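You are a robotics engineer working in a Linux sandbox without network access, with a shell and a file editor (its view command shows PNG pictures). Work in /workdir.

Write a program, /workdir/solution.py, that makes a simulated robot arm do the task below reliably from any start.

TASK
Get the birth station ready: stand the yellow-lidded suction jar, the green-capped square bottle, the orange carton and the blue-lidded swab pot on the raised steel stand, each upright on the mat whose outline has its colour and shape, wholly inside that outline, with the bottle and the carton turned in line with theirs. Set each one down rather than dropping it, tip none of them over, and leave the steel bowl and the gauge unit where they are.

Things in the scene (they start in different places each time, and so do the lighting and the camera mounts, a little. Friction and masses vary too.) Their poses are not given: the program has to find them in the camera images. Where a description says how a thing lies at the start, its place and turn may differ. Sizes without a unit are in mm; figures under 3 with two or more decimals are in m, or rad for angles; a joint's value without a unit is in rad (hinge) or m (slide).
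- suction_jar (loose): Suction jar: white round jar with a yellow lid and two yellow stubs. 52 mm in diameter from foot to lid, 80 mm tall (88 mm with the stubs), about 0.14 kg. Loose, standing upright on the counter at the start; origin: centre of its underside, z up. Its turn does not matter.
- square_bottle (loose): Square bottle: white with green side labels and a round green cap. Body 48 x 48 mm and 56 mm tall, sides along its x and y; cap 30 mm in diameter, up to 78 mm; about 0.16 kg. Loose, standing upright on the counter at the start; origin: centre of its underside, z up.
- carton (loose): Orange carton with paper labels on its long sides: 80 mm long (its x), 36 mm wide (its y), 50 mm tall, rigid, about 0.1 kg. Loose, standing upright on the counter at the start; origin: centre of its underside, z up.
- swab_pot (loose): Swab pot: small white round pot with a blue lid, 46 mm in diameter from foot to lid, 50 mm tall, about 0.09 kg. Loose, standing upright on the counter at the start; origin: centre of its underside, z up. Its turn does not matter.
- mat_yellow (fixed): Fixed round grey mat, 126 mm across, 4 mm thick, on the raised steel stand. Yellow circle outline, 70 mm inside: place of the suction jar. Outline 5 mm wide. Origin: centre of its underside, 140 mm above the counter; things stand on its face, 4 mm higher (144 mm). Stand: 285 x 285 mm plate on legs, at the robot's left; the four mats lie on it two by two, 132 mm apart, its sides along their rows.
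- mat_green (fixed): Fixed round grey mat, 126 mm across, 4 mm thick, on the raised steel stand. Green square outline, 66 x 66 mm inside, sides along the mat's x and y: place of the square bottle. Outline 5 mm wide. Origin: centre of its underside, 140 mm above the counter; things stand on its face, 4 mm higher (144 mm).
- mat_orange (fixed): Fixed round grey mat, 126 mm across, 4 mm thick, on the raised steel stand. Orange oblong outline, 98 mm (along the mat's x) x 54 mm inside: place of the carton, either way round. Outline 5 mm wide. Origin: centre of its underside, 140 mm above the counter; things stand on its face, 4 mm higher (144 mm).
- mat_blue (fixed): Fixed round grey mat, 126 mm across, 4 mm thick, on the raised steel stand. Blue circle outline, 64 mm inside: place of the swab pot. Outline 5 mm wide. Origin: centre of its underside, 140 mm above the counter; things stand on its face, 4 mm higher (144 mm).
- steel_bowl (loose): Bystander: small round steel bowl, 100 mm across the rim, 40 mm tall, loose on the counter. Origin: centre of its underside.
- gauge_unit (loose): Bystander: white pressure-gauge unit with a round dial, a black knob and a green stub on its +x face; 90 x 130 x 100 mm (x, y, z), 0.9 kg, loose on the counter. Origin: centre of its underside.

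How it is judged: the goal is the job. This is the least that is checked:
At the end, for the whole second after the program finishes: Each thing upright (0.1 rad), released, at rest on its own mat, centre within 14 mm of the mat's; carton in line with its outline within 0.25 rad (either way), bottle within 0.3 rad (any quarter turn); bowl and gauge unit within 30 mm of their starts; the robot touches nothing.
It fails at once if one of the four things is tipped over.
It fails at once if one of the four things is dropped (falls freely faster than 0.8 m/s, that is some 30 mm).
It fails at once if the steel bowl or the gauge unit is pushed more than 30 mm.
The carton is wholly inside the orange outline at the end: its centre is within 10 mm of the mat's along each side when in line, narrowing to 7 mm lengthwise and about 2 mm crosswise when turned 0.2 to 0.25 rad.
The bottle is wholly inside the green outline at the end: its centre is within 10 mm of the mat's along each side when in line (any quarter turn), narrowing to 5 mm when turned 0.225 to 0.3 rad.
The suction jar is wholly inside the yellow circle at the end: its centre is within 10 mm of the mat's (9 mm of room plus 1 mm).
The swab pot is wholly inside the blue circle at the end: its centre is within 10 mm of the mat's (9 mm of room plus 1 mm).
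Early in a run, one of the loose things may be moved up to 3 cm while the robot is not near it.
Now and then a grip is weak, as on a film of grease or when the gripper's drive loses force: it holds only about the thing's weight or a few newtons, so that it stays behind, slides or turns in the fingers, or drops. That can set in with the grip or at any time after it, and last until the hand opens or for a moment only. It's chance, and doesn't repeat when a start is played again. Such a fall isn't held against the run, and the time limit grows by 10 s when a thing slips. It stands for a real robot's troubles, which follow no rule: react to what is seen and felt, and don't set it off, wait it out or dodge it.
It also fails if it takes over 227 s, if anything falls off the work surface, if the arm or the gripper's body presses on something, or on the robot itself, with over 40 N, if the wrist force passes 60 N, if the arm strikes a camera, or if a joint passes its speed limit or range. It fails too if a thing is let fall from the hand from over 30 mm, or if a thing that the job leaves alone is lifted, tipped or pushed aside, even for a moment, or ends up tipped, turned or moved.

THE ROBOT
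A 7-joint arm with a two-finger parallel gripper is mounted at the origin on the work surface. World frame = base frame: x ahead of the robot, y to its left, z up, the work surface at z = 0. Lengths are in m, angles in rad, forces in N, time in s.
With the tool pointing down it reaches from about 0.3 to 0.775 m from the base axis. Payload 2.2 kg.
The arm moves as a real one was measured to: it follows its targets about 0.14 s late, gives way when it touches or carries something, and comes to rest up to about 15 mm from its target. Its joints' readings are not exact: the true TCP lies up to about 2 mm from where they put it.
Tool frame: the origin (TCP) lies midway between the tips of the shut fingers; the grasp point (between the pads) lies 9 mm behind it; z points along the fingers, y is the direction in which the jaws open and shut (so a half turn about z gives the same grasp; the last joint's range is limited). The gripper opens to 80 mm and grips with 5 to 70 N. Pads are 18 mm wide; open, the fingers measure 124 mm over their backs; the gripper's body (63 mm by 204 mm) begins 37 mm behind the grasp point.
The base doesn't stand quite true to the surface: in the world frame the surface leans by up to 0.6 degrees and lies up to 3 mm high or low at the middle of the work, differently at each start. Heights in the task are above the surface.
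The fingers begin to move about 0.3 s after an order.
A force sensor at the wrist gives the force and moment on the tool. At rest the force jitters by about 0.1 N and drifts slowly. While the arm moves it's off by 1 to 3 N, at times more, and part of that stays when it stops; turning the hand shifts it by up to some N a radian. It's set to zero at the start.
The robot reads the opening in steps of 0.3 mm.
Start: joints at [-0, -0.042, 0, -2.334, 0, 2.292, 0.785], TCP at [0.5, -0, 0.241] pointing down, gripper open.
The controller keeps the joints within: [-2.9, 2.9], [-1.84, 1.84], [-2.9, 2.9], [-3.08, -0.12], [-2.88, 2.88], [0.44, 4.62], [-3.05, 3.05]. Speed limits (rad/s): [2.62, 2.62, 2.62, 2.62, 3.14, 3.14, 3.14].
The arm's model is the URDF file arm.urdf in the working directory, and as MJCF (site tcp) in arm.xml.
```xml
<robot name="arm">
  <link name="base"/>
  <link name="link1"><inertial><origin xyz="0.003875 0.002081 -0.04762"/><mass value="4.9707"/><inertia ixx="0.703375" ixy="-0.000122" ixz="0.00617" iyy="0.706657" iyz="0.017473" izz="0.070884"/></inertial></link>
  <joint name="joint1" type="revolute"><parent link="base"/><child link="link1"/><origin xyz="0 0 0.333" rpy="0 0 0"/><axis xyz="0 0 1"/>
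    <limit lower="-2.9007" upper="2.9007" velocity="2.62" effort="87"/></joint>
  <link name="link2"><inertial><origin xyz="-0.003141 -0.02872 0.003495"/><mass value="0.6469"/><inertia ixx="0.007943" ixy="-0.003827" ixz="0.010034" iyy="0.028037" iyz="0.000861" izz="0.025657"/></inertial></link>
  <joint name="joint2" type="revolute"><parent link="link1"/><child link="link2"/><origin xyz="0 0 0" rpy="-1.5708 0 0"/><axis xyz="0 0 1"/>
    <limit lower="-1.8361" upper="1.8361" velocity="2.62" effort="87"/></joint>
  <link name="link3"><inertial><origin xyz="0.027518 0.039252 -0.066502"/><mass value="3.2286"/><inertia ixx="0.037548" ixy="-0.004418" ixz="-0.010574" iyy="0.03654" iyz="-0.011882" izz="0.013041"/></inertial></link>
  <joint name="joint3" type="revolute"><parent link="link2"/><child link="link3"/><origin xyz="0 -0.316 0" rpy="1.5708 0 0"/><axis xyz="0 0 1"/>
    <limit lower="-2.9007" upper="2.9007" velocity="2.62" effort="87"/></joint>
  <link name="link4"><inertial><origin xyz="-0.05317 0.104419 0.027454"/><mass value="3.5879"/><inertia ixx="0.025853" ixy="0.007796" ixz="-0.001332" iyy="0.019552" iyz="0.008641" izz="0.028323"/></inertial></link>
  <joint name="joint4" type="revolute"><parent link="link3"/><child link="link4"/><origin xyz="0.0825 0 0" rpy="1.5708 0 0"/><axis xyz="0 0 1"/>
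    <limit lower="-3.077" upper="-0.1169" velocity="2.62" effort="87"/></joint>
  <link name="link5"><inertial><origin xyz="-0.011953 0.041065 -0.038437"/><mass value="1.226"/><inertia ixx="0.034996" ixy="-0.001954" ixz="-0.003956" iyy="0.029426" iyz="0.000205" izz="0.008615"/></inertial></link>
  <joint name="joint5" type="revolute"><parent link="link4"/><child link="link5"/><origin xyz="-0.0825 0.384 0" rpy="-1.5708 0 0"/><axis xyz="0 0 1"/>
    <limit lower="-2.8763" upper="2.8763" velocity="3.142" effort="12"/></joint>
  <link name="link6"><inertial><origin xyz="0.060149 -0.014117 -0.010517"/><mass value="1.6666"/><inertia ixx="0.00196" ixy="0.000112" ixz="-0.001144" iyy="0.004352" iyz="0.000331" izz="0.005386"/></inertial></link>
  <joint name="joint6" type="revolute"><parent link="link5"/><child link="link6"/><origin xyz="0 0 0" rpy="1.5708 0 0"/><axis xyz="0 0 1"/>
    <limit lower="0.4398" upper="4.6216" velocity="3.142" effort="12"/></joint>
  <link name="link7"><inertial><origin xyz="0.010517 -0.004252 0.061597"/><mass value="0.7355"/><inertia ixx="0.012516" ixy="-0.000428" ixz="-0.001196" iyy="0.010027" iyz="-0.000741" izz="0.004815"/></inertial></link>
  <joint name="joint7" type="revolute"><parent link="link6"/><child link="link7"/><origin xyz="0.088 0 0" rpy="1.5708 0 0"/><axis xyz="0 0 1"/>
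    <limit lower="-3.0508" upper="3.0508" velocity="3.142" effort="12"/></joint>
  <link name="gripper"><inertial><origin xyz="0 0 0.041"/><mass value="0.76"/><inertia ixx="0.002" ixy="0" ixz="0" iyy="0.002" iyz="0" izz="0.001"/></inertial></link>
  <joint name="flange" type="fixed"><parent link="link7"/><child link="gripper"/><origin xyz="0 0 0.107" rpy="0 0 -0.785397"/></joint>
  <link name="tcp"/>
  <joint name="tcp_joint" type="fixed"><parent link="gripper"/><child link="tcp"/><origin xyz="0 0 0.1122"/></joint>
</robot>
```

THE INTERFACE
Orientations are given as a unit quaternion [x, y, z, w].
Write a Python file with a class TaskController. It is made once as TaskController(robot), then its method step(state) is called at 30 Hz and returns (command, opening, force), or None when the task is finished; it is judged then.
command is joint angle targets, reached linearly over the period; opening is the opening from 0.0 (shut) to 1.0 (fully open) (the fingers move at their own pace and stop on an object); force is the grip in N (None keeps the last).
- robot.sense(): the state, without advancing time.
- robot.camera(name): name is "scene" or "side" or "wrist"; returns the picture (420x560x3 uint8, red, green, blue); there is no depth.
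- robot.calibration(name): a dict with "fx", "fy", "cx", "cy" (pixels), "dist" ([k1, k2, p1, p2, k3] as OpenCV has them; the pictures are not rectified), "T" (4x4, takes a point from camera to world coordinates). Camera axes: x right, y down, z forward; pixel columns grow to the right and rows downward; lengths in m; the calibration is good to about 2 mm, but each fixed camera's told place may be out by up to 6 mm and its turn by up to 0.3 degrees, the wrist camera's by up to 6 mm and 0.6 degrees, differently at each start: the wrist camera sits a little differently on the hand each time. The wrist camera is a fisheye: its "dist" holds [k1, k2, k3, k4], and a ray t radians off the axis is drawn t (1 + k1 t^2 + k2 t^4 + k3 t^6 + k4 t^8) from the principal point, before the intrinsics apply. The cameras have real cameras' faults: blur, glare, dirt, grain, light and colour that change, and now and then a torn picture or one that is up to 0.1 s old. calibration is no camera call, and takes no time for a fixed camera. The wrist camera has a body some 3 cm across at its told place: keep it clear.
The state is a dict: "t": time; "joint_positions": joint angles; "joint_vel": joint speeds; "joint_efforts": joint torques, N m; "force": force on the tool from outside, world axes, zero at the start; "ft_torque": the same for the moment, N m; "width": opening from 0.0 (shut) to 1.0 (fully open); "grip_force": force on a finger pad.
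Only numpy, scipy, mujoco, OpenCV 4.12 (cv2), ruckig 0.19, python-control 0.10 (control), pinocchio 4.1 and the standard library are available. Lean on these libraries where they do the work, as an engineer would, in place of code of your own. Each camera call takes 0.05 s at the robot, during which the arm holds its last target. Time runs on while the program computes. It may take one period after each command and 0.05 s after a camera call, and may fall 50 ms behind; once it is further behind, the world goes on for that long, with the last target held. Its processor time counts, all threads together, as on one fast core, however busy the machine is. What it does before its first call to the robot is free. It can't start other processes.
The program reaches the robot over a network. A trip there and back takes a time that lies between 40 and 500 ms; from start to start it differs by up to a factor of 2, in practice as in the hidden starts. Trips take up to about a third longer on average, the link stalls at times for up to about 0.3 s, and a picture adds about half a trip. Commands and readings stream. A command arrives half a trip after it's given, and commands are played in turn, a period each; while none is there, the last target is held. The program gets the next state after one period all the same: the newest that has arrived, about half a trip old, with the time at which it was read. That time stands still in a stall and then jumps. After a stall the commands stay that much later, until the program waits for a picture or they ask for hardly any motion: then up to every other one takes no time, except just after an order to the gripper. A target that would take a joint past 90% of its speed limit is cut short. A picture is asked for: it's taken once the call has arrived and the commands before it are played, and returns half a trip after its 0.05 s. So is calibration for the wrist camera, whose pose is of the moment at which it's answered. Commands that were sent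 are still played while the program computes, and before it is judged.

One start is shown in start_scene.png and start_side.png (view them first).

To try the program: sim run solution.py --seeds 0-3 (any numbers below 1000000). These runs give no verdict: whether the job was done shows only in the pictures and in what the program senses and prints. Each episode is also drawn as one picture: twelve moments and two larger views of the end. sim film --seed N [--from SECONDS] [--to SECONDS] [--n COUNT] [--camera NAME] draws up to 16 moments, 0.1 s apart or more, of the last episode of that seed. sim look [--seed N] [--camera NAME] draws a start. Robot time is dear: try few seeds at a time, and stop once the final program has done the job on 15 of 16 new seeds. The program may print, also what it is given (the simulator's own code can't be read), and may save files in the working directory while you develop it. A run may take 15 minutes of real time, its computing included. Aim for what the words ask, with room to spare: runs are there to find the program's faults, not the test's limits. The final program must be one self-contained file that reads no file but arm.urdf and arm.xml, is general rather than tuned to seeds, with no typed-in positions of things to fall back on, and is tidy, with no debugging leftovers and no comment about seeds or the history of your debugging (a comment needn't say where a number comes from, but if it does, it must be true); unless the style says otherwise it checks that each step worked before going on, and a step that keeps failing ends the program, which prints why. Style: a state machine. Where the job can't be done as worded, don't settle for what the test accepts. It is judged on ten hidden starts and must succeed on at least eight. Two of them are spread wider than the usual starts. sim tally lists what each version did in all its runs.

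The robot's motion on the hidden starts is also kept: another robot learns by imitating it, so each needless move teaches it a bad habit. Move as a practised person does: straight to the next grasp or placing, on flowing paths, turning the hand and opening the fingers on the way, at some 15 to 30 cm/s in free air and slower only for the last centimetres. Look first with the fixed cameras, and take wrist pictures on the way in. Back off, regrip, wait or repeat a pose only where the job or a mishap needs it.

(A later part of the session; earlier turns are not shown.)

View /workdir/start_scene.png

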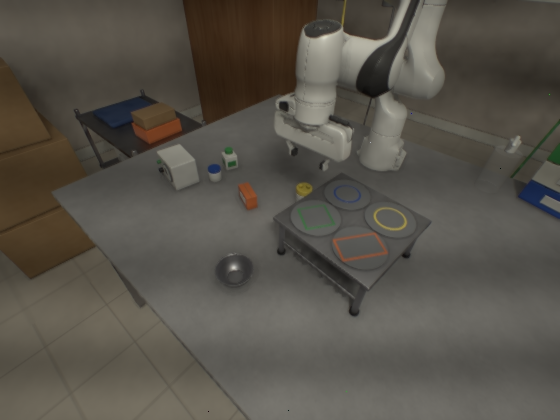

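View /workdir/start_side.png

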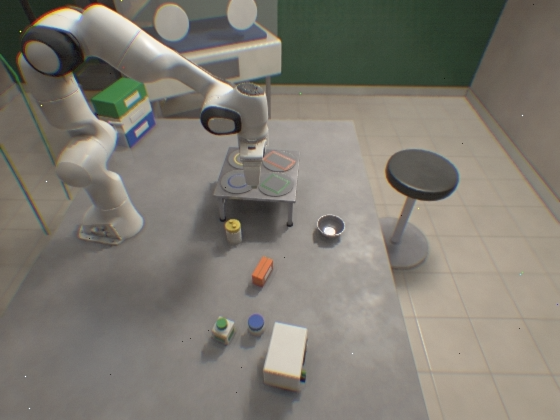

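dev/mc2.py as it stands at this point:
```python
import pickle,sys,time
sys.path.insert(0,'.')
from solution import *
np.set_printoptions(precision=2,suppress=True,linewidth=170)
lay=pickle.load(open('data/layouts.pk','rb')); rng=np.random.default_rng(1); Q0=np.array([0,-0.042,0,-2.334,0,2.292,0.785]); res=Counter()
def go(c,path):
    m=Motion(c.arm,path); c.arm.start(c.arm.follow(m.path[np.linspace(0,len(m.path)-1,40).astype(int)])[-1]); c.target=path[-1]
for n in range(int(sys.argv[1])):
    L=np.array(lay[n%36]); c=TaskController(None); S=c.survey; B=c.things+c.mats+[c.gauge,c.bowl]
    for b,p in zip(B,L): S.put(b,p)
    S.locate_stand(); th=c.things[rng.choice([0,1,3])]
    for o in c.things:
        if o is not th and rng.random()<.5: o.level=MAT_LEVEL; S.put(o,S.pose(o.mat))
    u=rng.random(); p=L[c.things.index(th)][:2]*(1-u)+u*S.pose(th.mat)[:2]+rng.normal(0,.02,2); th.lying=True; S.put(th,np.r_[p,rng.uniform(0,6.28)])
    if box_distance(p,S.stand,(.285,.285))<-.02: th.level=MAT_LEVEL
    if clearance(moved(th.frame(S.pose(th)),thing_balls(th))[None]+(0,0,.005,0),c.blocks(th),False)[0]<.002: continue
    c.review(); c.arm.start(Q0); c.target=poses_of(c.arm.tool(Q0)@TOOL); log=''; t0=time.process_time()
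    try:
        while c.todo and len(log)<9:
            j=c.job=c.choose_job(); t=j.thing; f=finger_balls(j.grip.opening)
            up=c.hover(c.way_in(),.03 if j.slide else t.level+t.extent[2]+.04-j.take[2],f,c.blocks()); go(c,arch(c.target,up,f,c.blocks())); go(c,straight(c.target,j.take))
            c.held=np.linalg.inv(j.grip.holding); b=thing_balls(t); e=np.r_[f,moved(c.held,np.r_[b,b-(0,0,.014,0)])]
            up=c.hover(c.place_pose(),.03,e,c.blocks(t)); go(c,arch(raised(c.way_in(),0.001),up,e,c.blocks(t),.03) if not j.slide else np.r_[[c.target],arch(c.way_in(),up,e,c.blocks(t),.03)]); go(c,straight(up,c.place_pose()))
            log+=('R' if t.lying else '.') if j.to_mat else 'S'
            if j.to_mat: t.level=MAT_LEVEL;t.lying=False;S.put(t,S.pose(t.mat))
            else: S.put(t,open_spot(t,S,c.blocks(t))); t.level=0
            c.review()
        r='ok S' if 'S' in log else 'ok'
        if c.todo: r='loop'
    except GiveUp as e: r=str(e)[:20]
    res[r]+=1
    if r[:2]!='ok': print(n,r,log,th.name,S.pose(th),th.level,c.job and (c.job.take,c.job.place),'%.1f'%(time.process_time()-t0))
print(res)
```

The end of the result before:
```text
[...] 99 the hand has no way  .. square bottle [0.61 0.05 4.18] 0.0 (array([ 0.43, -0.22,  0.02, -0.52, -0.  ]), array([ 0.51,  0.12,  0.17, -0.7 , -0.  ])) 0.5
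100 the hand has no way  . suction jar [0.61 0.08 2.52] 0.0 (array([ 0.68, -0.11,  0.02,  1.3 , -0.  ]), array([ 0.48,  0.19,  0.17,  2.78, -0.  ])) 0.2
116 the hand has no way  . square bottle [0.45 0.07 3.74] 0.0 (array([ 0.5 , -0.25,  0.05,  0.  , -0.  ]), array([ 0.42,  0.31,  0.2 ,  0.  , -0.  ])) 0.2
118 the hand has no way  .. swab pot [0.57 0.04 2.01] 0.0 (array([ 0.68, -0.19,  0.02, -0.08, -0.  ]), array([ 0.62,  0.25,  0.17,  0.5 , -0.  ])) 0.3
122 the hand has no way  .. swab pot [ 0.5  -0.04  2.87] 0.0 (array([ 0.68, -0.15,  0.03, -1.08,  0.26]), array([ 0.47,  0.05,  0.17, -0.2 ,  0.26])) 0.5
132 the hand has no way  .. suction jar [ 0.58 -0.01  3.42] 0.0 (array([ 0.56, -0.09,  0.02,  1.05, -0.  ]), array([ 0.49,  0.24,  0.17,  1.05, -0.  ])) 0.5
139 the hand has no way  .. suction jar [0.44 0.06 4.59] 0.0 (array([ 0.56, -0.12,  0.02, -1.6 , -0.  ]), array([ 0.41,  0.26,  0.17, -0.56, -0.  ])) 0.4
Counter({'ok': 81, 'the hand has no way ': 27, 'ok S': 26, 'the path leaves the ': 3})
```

```bash
cd /workdir; export OMP_NUM_THREADS=1; python - <<'E'
s=open('dev/mc2.py').read()
a=s.index("    for b,p in zip(B,L)"); b=s.index("    c.review(); c.arm.start")
s=s[:a]+'''    L2=np.array(lay[rng.integers(36)]); L[:4]=L2[rng.permutation(4)]; L[:4,2]=rng.uniform(0,6.28,4); L[:4,:2]+=rng.uniform(-.035,.035,(4,2))
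    m=L[4:8,:2].mean(0); a=rng.uniform(-.1,.1); L[4:8,:2]=m+turned(L[4:8,:2]-m,a)+rng.uniform(-.025,.025,2); L[4:8]=L[4+rng.permutation(4)]; L[4:8,2]=rng.uniform(0,6.28,4); L[[0,3,4,7],2]=0
    for b,p in zip(B,L): S.put(b,p)
    S.locate_stand(); th=c.things[0]
    if any(clearance(moved(t.frame(S.pose(t)),thing_balls(t))[None],c.blocks(t),False)[0]<.01 for t in c.things): continue
'''+s[b:]
s=s.replace("def go(c,path):\n    m=Motion(c.arm,path);","mins=[];dur=[]\ndef go(c,path,e=None,bl=None):\n    m=Motion(c.arm,path)\n    if e is not None:\n        P=m.path[30:-1:6]; r=clearance(hand_balls(P,e),bl,False).min() if len(P) else 1; mins.append((r,c.job.room)); dur.append((m.clock[-1],m.path[:,2].max()))\n   ")
s=s.replace("go(c,arch(c.target,up,f,c.blocks()))","go(c,arch(c.target,up,f,c.blocks()),f,c.blocks())").replace("c.blocks(t),.03)]);","c.blocks(t),.03)],np.r_[f,moved(c.held,b)],c.blocks(t));")
s=s.replace("th.name,S.pose(th),th.level","[(t.name,S.pose(t),round(float(box_distance(S.pose(t),S.stand,(.285,.285))),3)) for t in c.todo]")
s+="mins=np.array(mins); print(np.sort(mins[:,0]-np.minimum(mins[:,1],.012))[:10]*1000, np.percentile(dur,[10,50,90,100],axis=0))\n"
open('dev/mc3.py','w').write(s)
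E
python dev/mc3.py 400
```

```text
14 the hand has no way  ... [('square bottle', array([0.48, 0.02, 1.33]), -0.059)] (array([ 0.48, -0.34,  0.05,  1.92, -0.  ]), array([ 0.6 ,  0.05,  0.2 ,  1.92, -0.  ])) 0.8
86 the path leaves the  .. [('suction jar', array([ 0.43, -0.08,  0.  ]), 0.065), ('swab pot', array([ 0.54, -0.19,  0.  ]), 0.182)] (array([ 0.54, -0.19,  0.02,  0.17, -0.  ]), array([ 0.57,  0.2 ,  0.17,  0.17, -0.  ])) 0.4
350 the path leaves the   [('suction jar', array([ 0.67, -0.18,  0.  ]), 0.346), ('square bottle', array([ 0.56, -0.16,  2.66]), 0.307), ('carton', array([ 0.44, -0.4 ,  4.53]), 0.531), ('swab pot', array([ 0.46, -0.15,  0.  ]), 0.285)] (array([ 0.45, -0.39,  0.03, -1.44, -0.52]), array([ 0.56,  0.37,  0.18, -0.36, -0.52])) 0.2
351 the path leaves the   [('suction jar', array([ 0.54, -0.02,  0.  ]), 0.032), ('square bottle', array([ 0.47, -0.25,  2.85]), 0.265), ('carton', array([ 0.56, -0.34,  3.3 ]), 0.357), ('swab pot', array([ 0.49, -0.18,  0.  ]), 0.2)] (array([ 0.55, -0.35,  0.03, -0.45, -0.52]), array([ 0.49,  0.23,  0.18, -0.73, -0.52])) 0.2
Counter({'ok': 275, 'ok S': 3, 'the path leaves the ': 3, 'the hand has no way ': 1})
[-8. -8. -8. -8. -8. -8. -8. -8. -8. -8.] [[1.32 0.21]
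 [2.14 0.24]
 [2.81 0.28]
 [3.78 0.34]]
```

```bash
cd /workdir; export OMP_NUM_THREADS=1; python - <<'E'
s=open('dev/mc3.py').read()
s=s.replace("    m=Motion(c.arm,path)\n","""    try: m=Motion(c.arm,path)
    except GiveUp:
        q=c.arm.path[-1]; print(n,'from',q)
        for p in path[np.linspace(0,len(path)-1,14).astype(int)]: q=c.arm.solve(frames(p)@TOOL,q,3); print('  ',p,q,np.abs(c.arm.tool(q)-frames(p)@TOOL).max().round(3))
        raise
""")
s=s.replace("mins.append((r,c.job.room));","mins.append((r,c.job.room)); (r<min(c.job.room,.012)-.004 and len(mins)<400 and print('low',n,r,c.job.thing.name,len(e),P[np.argmin(clearance(hand_balls(P,e),bl,False))],path[0],path[-1]));")
open('dev/mc3d.py','w').write(s)
E
python dev/mc3d.py 352
```

```text
low 0 0.004000021144747734 carton 6 [0.6  0.14 0.22 1.57 0.  ] [0.6  0.14 0.2  1.57 0.  ] [ 0.5  -0.14  0.09  1.96  0.  ]
low 1 0.007267793640494347 carton 6 [ 0.38  0.34  0.19 -0.17  0.  ] [ 0.38  0.34  0.17 -0.17  0.  ] [ 0.61 -0.11  0.09 -1.4   0.  ]
low 4 0.003999991342425346 carton 6 [0.39 0.37 0.22 0.   0.  ] [0.39 0.37 0.2  0.   0.  ] [ 0.55 -0.12  0.09 -0.5   0.  ]
low 6 0.005999995395541191 carton 6 [ 0.64  0.22  0.21 -0.39 -0.26] [ 0.64  0.22  0.19 -0.39 -0.26] [ 0.5  -0.14  0.09  0.48  0.  ]
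low 7 0.0059999991208314896 carton 6 [ 0.49  0.12  0.2  -0.18  0.  ] [ 0.49  0.12  0.18 -0.18  0.  ] [ 0.73 -0.14  0.09  1.21  0.  ]
low 8 0.006000002846121788 carton 6 [0.42 0.17 0.2  0.86 0.  ] [0.42 0.17 0.18 0.86 0.  ] [ 0.66 -0.17  0.09  1.91  0.  ]
low 9 0.00726952962577343 carton 6 [0.58 0.21 0.19 0.   0.  ] [0.58 0.21 0.17 0.   0.  ] [ 0.5  -0.25  0.09  1.77  0.  ]
low 11 0.007266677916049957 carton 6 [0.35 0.23 0.19 0.35 0.  ] [0.35 0.23 0.17 0.35 0.  ] [ 0.39 -0.32  0.09  1.16  0.  ]
low 13 0.004330259747803211 square bottle 6 [ 0.45  0.09  0.19 -1.22  0.  ] [ 0.45  0.09  0.17 -1.22  0.  ] [ 0.57 -0.08  0.1  -1.68  0.52]
low 14 0.007272137328982353 carton 6 [0.59 0.18 0.19 0.   0.  ] [0.59 0.18 0.17 0.   0.  ] [ 0.56 -0.15  0.09  0.87  0.  ]
14 the hand has no way  ... [('square bottle', array([0.48, 0.02, 1.33]), -0.059)] (array([ 0.48, -0.34,  0.05,  1.92, -0.  ]), array([ 0.6 ,  0.05,  0.2 ,  1.92, -0.  ])) 1.0
low 16 0.007272437214851379 carton 6 [ 0.47  0.21  0.19 -1.22  0.  ] [ 0.47  0.21  0.17 -1.22  0.  ] [ 0.51 -0.16  0.09 -0.37  0.  ]
low 17 0.004000002518296242 carton 6 [ 0.41  0.24  0.22 -0.35  0.  ] [ 0.41  0.24  0.2  -0.35  0.  ] [ 0.52 -0.2   0.09  0.63  0.  ]
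low 18 0.00726662389934063 carton 6 [ 0.6   0.36  0.19 -0.87  0.  ] [ 0.6   0.36  0.17 -0.87  0.  ] [ 0.48 -0.16  0.09  0.71  0.  ]
low 21 0.005999991670250893 carton 6 [ 0.45  0.23  0.2  -0.8   0.  ] [ 0.45  0.23  0.18 -0.8   0.  ] [ 0.42 -0.19  0.09 -0.68  0.  ]
low 22 0.005999976769089699 carton 6 [ 0.54  0.11  0.2  -0.58  0.  ] [ 0.54  0.11  0.18 -0.58  0.  ] [ 0.55 -0.12  0.09 -1.58 -0.26]
low 23 0.005999995395541191 carton 6 [ 0.43  0.26  0.21 -0.47  0.26] [ 0.43  0.26  0.19 -0.47  0.26] [ 0.5  -0.32  0.09 -0.01  0.  ]
low 24 0.00400000624358654 carton 6 [0.48 0.23 0.22 0.   0.  ] [0.48 0.23 0.2  0.   0.  ] [ 0.43 -0.18  0.09 -0.58  0.  ]
low 25 0.007266338914632797 carton 6 [0.37 0.41 0.19 0.   0.  ] [0.37 0.41 0.17 0.   0.  ] [ 0.65 -0.23  0.09  0.02  0.  ]
low 29 0.007271727547049522 carton 6 [0.5  0.11 0.19 0.52 0.  ] [0.5  0.11 0.17 0.52 0.  ] [ 0.51 -0.19  0.09  2.02  0.  ]
low 30 0.0072671789675951 carton 6 [0.52 0.36 0.19 0.   0.  ] [0.52 0.36 0.17 0.   0.  ] [ 0.48 -0.2   0.09 -0.34  0.  ]
low 31 0.005999987944960594 carton 6 [0.41 0.27 0.2  0.03 0.  ] [0.41 0.27 0.18 0.03 0.  ] [ 0.57 -0.18  0.09 -1.14  0.  ]
low 32 0.005999984219670296 carton 6 [0.47 0.25 0.2  1.02 0.  ] [0.47 0.25 0.18 1.02 0.  ] [ 0.57 -0.34  0.09  1.89 -0.26]
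low 34 0.0072681959718465805 carton 6 [0.64 0.13 0.19 0.7  0.  ] [0.64 0.13 0.17 0.7  0.  ] [ 0.57 -0.28  0.09 -0.71  0.  ]
low 40 0.003999961540102959 carton 6 [ 0.51  0.35  0.22 -1.05  0.  ] [ 0.51  0.35  0.2  -1.05  0.  ] [ 0.48 -0.01  0.09 -0.75  0.  ]
low 41 0.007269646972417831 carton 6 [ 0.64  0.1   0.19 -0.7   0.  ] [ 0.64  0.1   0.17 -0.7   0.  ] [ 0.52 -0.25  0.09 -1.22  0.  ]
low 42 0.0072711557149887085 carton 6 [0.49 0.13 0.19 0.52 0.  ] [0.49 0.13 0.17 0.52 0.  ] [ 0.69 -0.25  0.09  1.35  0.  ]
low 45 0.006000002846121788 carton 6 [0.45 0.36 0.2  1.46 0.  ] [0.45 0.36 0.18 1.46 0.  ] [ 0.5  -0.16  0.09  2.27  0.  ]
low 46 0.00727197527885437 carton 6 [ 0.46  0.13  0.19 -0.87  0.  ] [ 0.46  0.13  0.17 -0.87  0.  ] [ 0.54 -0.16  0.09 -0.82  0.  ]
low 50 0.007267732173204422 carton 6 [0.57 0.19 0.19 1.75 0.  ] [0.57 0.19 0.17 1.75 0.  ] [ 0.6  -0.32  0.09  0.95  0.  ]
low 51 0.007267272099852562 carton 6 [ 0.46  0.27  0.19 -1.05  0.  ] [ 0.46  0.27  0.17 -1.05  0.  ] [ 0.47 -0.13  0.09  0.88  0.  ]
low 52 0.005999984219670296 carton 6 [0.59 0.23 0.2  0.11 0.  ] [0.59 0.23 0.18 0.11 0.  ] [ 0.58 -0.25  0.09 -0.96  0.  ]
low 55 0.003999995067715645 carton 6 [0.59 0.23 0.22 0.17 0.  ] [0.59 0.23 0.2  0.17 0.  ] [ 0.41 -0.21  0.09 -0.47  0.  ]
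low 56 0.005999980494379997 carton 6 [0.56 0.15 0.2  0.89 0.  ] [0.56 0.15 0.18 0.89 0.  ] [ 0.41 -0.4   0.09  2.01  0.  ]
low 59 0.007268404588103294 carton 6 [0.45 0.28 0.19 2.09 0.  ] [0.45 0.28 0.17 2.09 0.  ] [ 0.38 -0.2   0.09  0.45  0.  ]
low 60 0.006000002846121788 carton 6 [ 0.48  0.1   0.2  -1.67  0.  ] [ 0.48  0.1   0.18 -1.67  0.  ] [ 0.35 -0.39  0.09 -1.66  0.  ]
low 61 0.003999972715973854 carton 6 [0.35 0.4  0.22 0.7  0.  ] [0.35 0.4  0.2  0.7  0.  ] [ 0.54 -0.24  0.09  0.53  0.  ]
86 from [ 0.48  0.47 -0.08 -2.46  0.74  3.96  0.65]
   [ 0.57  0.08  0.18 -0.25 -1.01] [ 0.48  0.47 -0.09 -2.46  0.74  3.96  0.65] 0.0
   [ 0.57  0.07  0.23 -0.24 -1.  ] [ 0.51  0.31 -0.11 -2.48  0.85  3.86  0.49] 0.0
   [ 0.57  0.06  0.24 -0.22 -0.95] [ 0.48  0.26 -0.11 -2.5   0.84  3.78  0.45] 0.0
   [ 0.57  0.04  0.24 -0.19 -0.88] [ 0.44  0.18 -0.13 -2.52  0.83  3.65  0.39] 0.0
   [ 0.57  0.02  0.24 -0.16 -0.79] [ 0.42  0.12 -0.17 -2.52  0.87  3.5   0.26] 0.0
   [ 0.56 -0.01  0.24 -0.11 -0.69] [ 1.09  0.11 -0.92 -2.5   0.95  3.28  0.11] 0.001
   [ 0.56 -0.04  0.24 -0.06 -0.57] [ 1.84 -0.01 -1.2  -2.64  0.25  3.15  0.57] 0.633
   [ 0.55 -0.07  0.23 -0.01 -0.45] [ 0.83 -0.31 -1.1  -2.74 -0.38  2.97  0.83] 0.096
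   [ 0.55 -0.1   0.22  0.04 -0.33] [ 0.84  0.16 -1.   -2.38  0.57  2.74  0.12] 0.023
   [ 0.55 -0.13  0.2   0.08 -0.23] [ 0.43  0.15 -0.66 -2.31  0.33  2.63  0.21] 0.002
   [ 0.54 -0.15  0.18  0.12 -0.14] [ 0.14  0.21 -0.42 -2.25  0.25  2.55  0.2 ] 0.001
   [ 0.54 -0.17  0.16  0.15 -0.06] [-0.05  0.28 -0.27 -2.19  0.17  2.51  0.2 ] 0.0
   [ 0.54 -0.19  0.13  0.17 -0.02] [-0.16  0.35 -0.17 -2.15  0.11  2.51  0.2 ] 0.0
   [ 0.54 -0.19  0.09  0.17  0.  ] [-0.23  0.43 -0.11 -2.14  0.08  2.56  0.21] 0.0
86 the path leaves the  .. [('suction jar', array([ 0.43, -0.08,  0.  ]), 0.065), ('swab pot', array([ 0.54, -0.19,  0.  ]), 0.182)] (array([ 0.54, -0.19,  0.02,  0.17, -0.  ]), array([ 0.57,  0.2 ,  0.17,  0.17, -0.  ])) 0.4
350 from [ 0.05  0.76 -0.67 -2.25  0.05  3.19  1.77]
   [ 0.45 -0.39  0.03 -1.44 -0.52] [ 0.05  0.76 -0.67 -2.26  0.05  3.19  1.77] 0.0
   [ 0.45 -0.38  0.09 -1.42 -0.52] [ 0.19  0.61 -0.8  -2.33  0.01  3.09  1.75] 0.0
   [ 0.45 -0.35  0.12 -1.37 -0.52] [ 0.36  0.53 -0.93 -2.4  -0.05  3.06  1.78] 0.0
   [ 0.46 -0.29  0.15 -1.29 -0.52] [ 0.64  0.45 -1.12 -2.48 -0.11  3.02  1.82] 0.0
   [ 0.47 -0.22  0.17 -1.2  -0.52] [ 1.02  0.39 -1.2  -2.58 -0.18  2.99  1.89] 0.153
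   [ 0.48 -0.15  0.18 -1.09 -0.52] [ 1.67  0.3  -1.2  -2.75 -0.43  2.94  2.09] 0.485
   [ 0.5  -0.06  0.2  -0.96 -0.52] [ 2.29 -0.02 -1.2  -2.87 -1.23  2.73  2.68] 1.147
   [ 0.51  0.03  0.21 -0.84 -0.52] [ 1.36 -0.45 -1.2  -2.53 -1.41  2.31  2.72] 0.143
   [ 0.52  0.12  0.21 -0.71 -0.52] [ 1.26  0.08 -0.98 -2.4  -0.77  2.6   2.44] 0.003
   [ 0.54  0.2   0.21 -0.6  -0.52] [ 1.03  0.15 -0.62 -2.28 -0.71  2.57  2.39] 0.001
   [ 0.55  0.27  0.22 -0.51 -0.52] [ 0.92  0.23 -0.41 -2.16 -0.67  2.55  2.35] 0.0
   [ 0.56  0.32  0.21 -0.42 -0.52] [ 0.87  0.32 -0.29 -2.03 -0.64  2.52  2.31] 0.0
   [ 0.56  0.36  0.21 -0.37 -0.52] [ 0.86  0.37 -0.24 -1.95 -0.63  2.51  2.28] 0.0
   [ 0.56  0.37  0.21 -0.36 -0.52] [ 0.85  0.4  -0.22 -1.92 -0.62  2.5   2.28] 0.0
350 the path leaves the   [('suction jar', array([ 0.67, -0.18,  0.  ]), 0.346), ('square bottle', array([ 0.56, -0.16,  2.66]), 0.307), ('carton', array([ 0.44, -0.4 ,  4.53]), 0.531), ('swab pot', array([ 0.46, -0.15,  0.  ]), 0.285)] (array([ 0.45, -0.39,  0.03, -1.44, -0.52]), array([ 0.56,  0.37,  0.18, -0.36, -0.52])) 0.2
351 from [-0.7   0.72  0.12 -2.11 -0.05  3.35  0.66]
   [ 0.55 -0.35  0.03 -0.45 -0.52] [-0.7   0.72  0.12 -2.11 -0.05  3.34  0.66] 0.0
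   [ 0.55 -0.34  0.1  -0.45 -0.52] [-0.7   0.53  0.14 -2.2  -0.03  3.24  0.67] 0.0
   [ 0.55 -0.31  0.13 -0.47 -0.52] [-0.62  0.43  0.09 -2.27 -0.01  3.22  0.71] 0.0
   [ 0.54 -0.27  0.15 -0.49 -0.52] [-0.41  0.32 -0.05 -2.36  0.01  3.2   0.81] 0.0
   [ 0.54 -0.22  0.17 -0.51 -0.52] [-0.02  0.23 -0.36 -2.45 -0.03  3.19  0.98] 0.0
   [ 0.53 -0.16  0.19 -0.54 -0.52] [ 0.57  0.19 -0.88 -2.53 -0.21  3.15  1.28] 0.0
   [ 0.52 -0.09  0.2  -0.57 -0.52] [ 1.37  0.14 -1.2  -2.61 -0.62  3.07  1.78] 0.358
   [ 0.52 -0.03  0.21 -0.61 -0.52] [ 1.09 -0.43 -1.14 -2.68 -1.43  2.55  2.44] 0.068
   [ 0.51  0.04  0.21 -0.64 -0.52] [ 0.91 -0.06 -0.81 -2.51 -1.    2.68  2.38] 0.002
   [ 0.5   0.1   0.21 -0.67 -0.52] [ 0.7  -0.03 -0.45 -2.48 -0.91  2.6   2.46] 0.0
   [ 0.5   0.15  0.22 -0.69 -0.52] [ 0.61  0.   -0.24 -2.43 -0.85  2.52  2.53] 0.0
   [ 0.49  0.19  0.21 -0.71 -0.52] [ 0.6   0.04 -0.13 -2.37 -0.8   2.45  2.59] 0.0
   [ 0.49  0.22  0.21 -0.73 -0.52] [ 0.6   0.08 -0.08 -2.32 -0.78  2.41  2.63] 0.0
   [ 0.49  0.23  0.21 -0.73 -0.52] [ 0.61  0.1  -0.06 -2.31 -0.78  2.4   2.65] 0.0
351 the path leaves the   [('suction jar', array([ 0.54, -0.02,  0.  ]), 0.032), ('square bottle', array([ 0.47, -0.25,  2.85]), 0.265), ('carton', array([ 0.56, -0.34,  3.3 ]), 0.357), ('swab pot', array([ 0.49, -0.18,  0.  ]), 0.2)] (array([ 0.55, -0.35,  0.03, -0.45, -0.52]), array([ 0.49,  0.23,  0.18, -0.73, -0.52])) 0.2
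Counter({'ok': 240, 'ok S': 3, 'the path leaves the ': 3, 'the hand has no way ': 1})
[-8. -8. -8. -8. -8. -8. -8. -8. -8. -8.] [[1.32 0.21]
 [2.15 0.24]
 [2.81 0.28]
 [3.78 0.34]]
```

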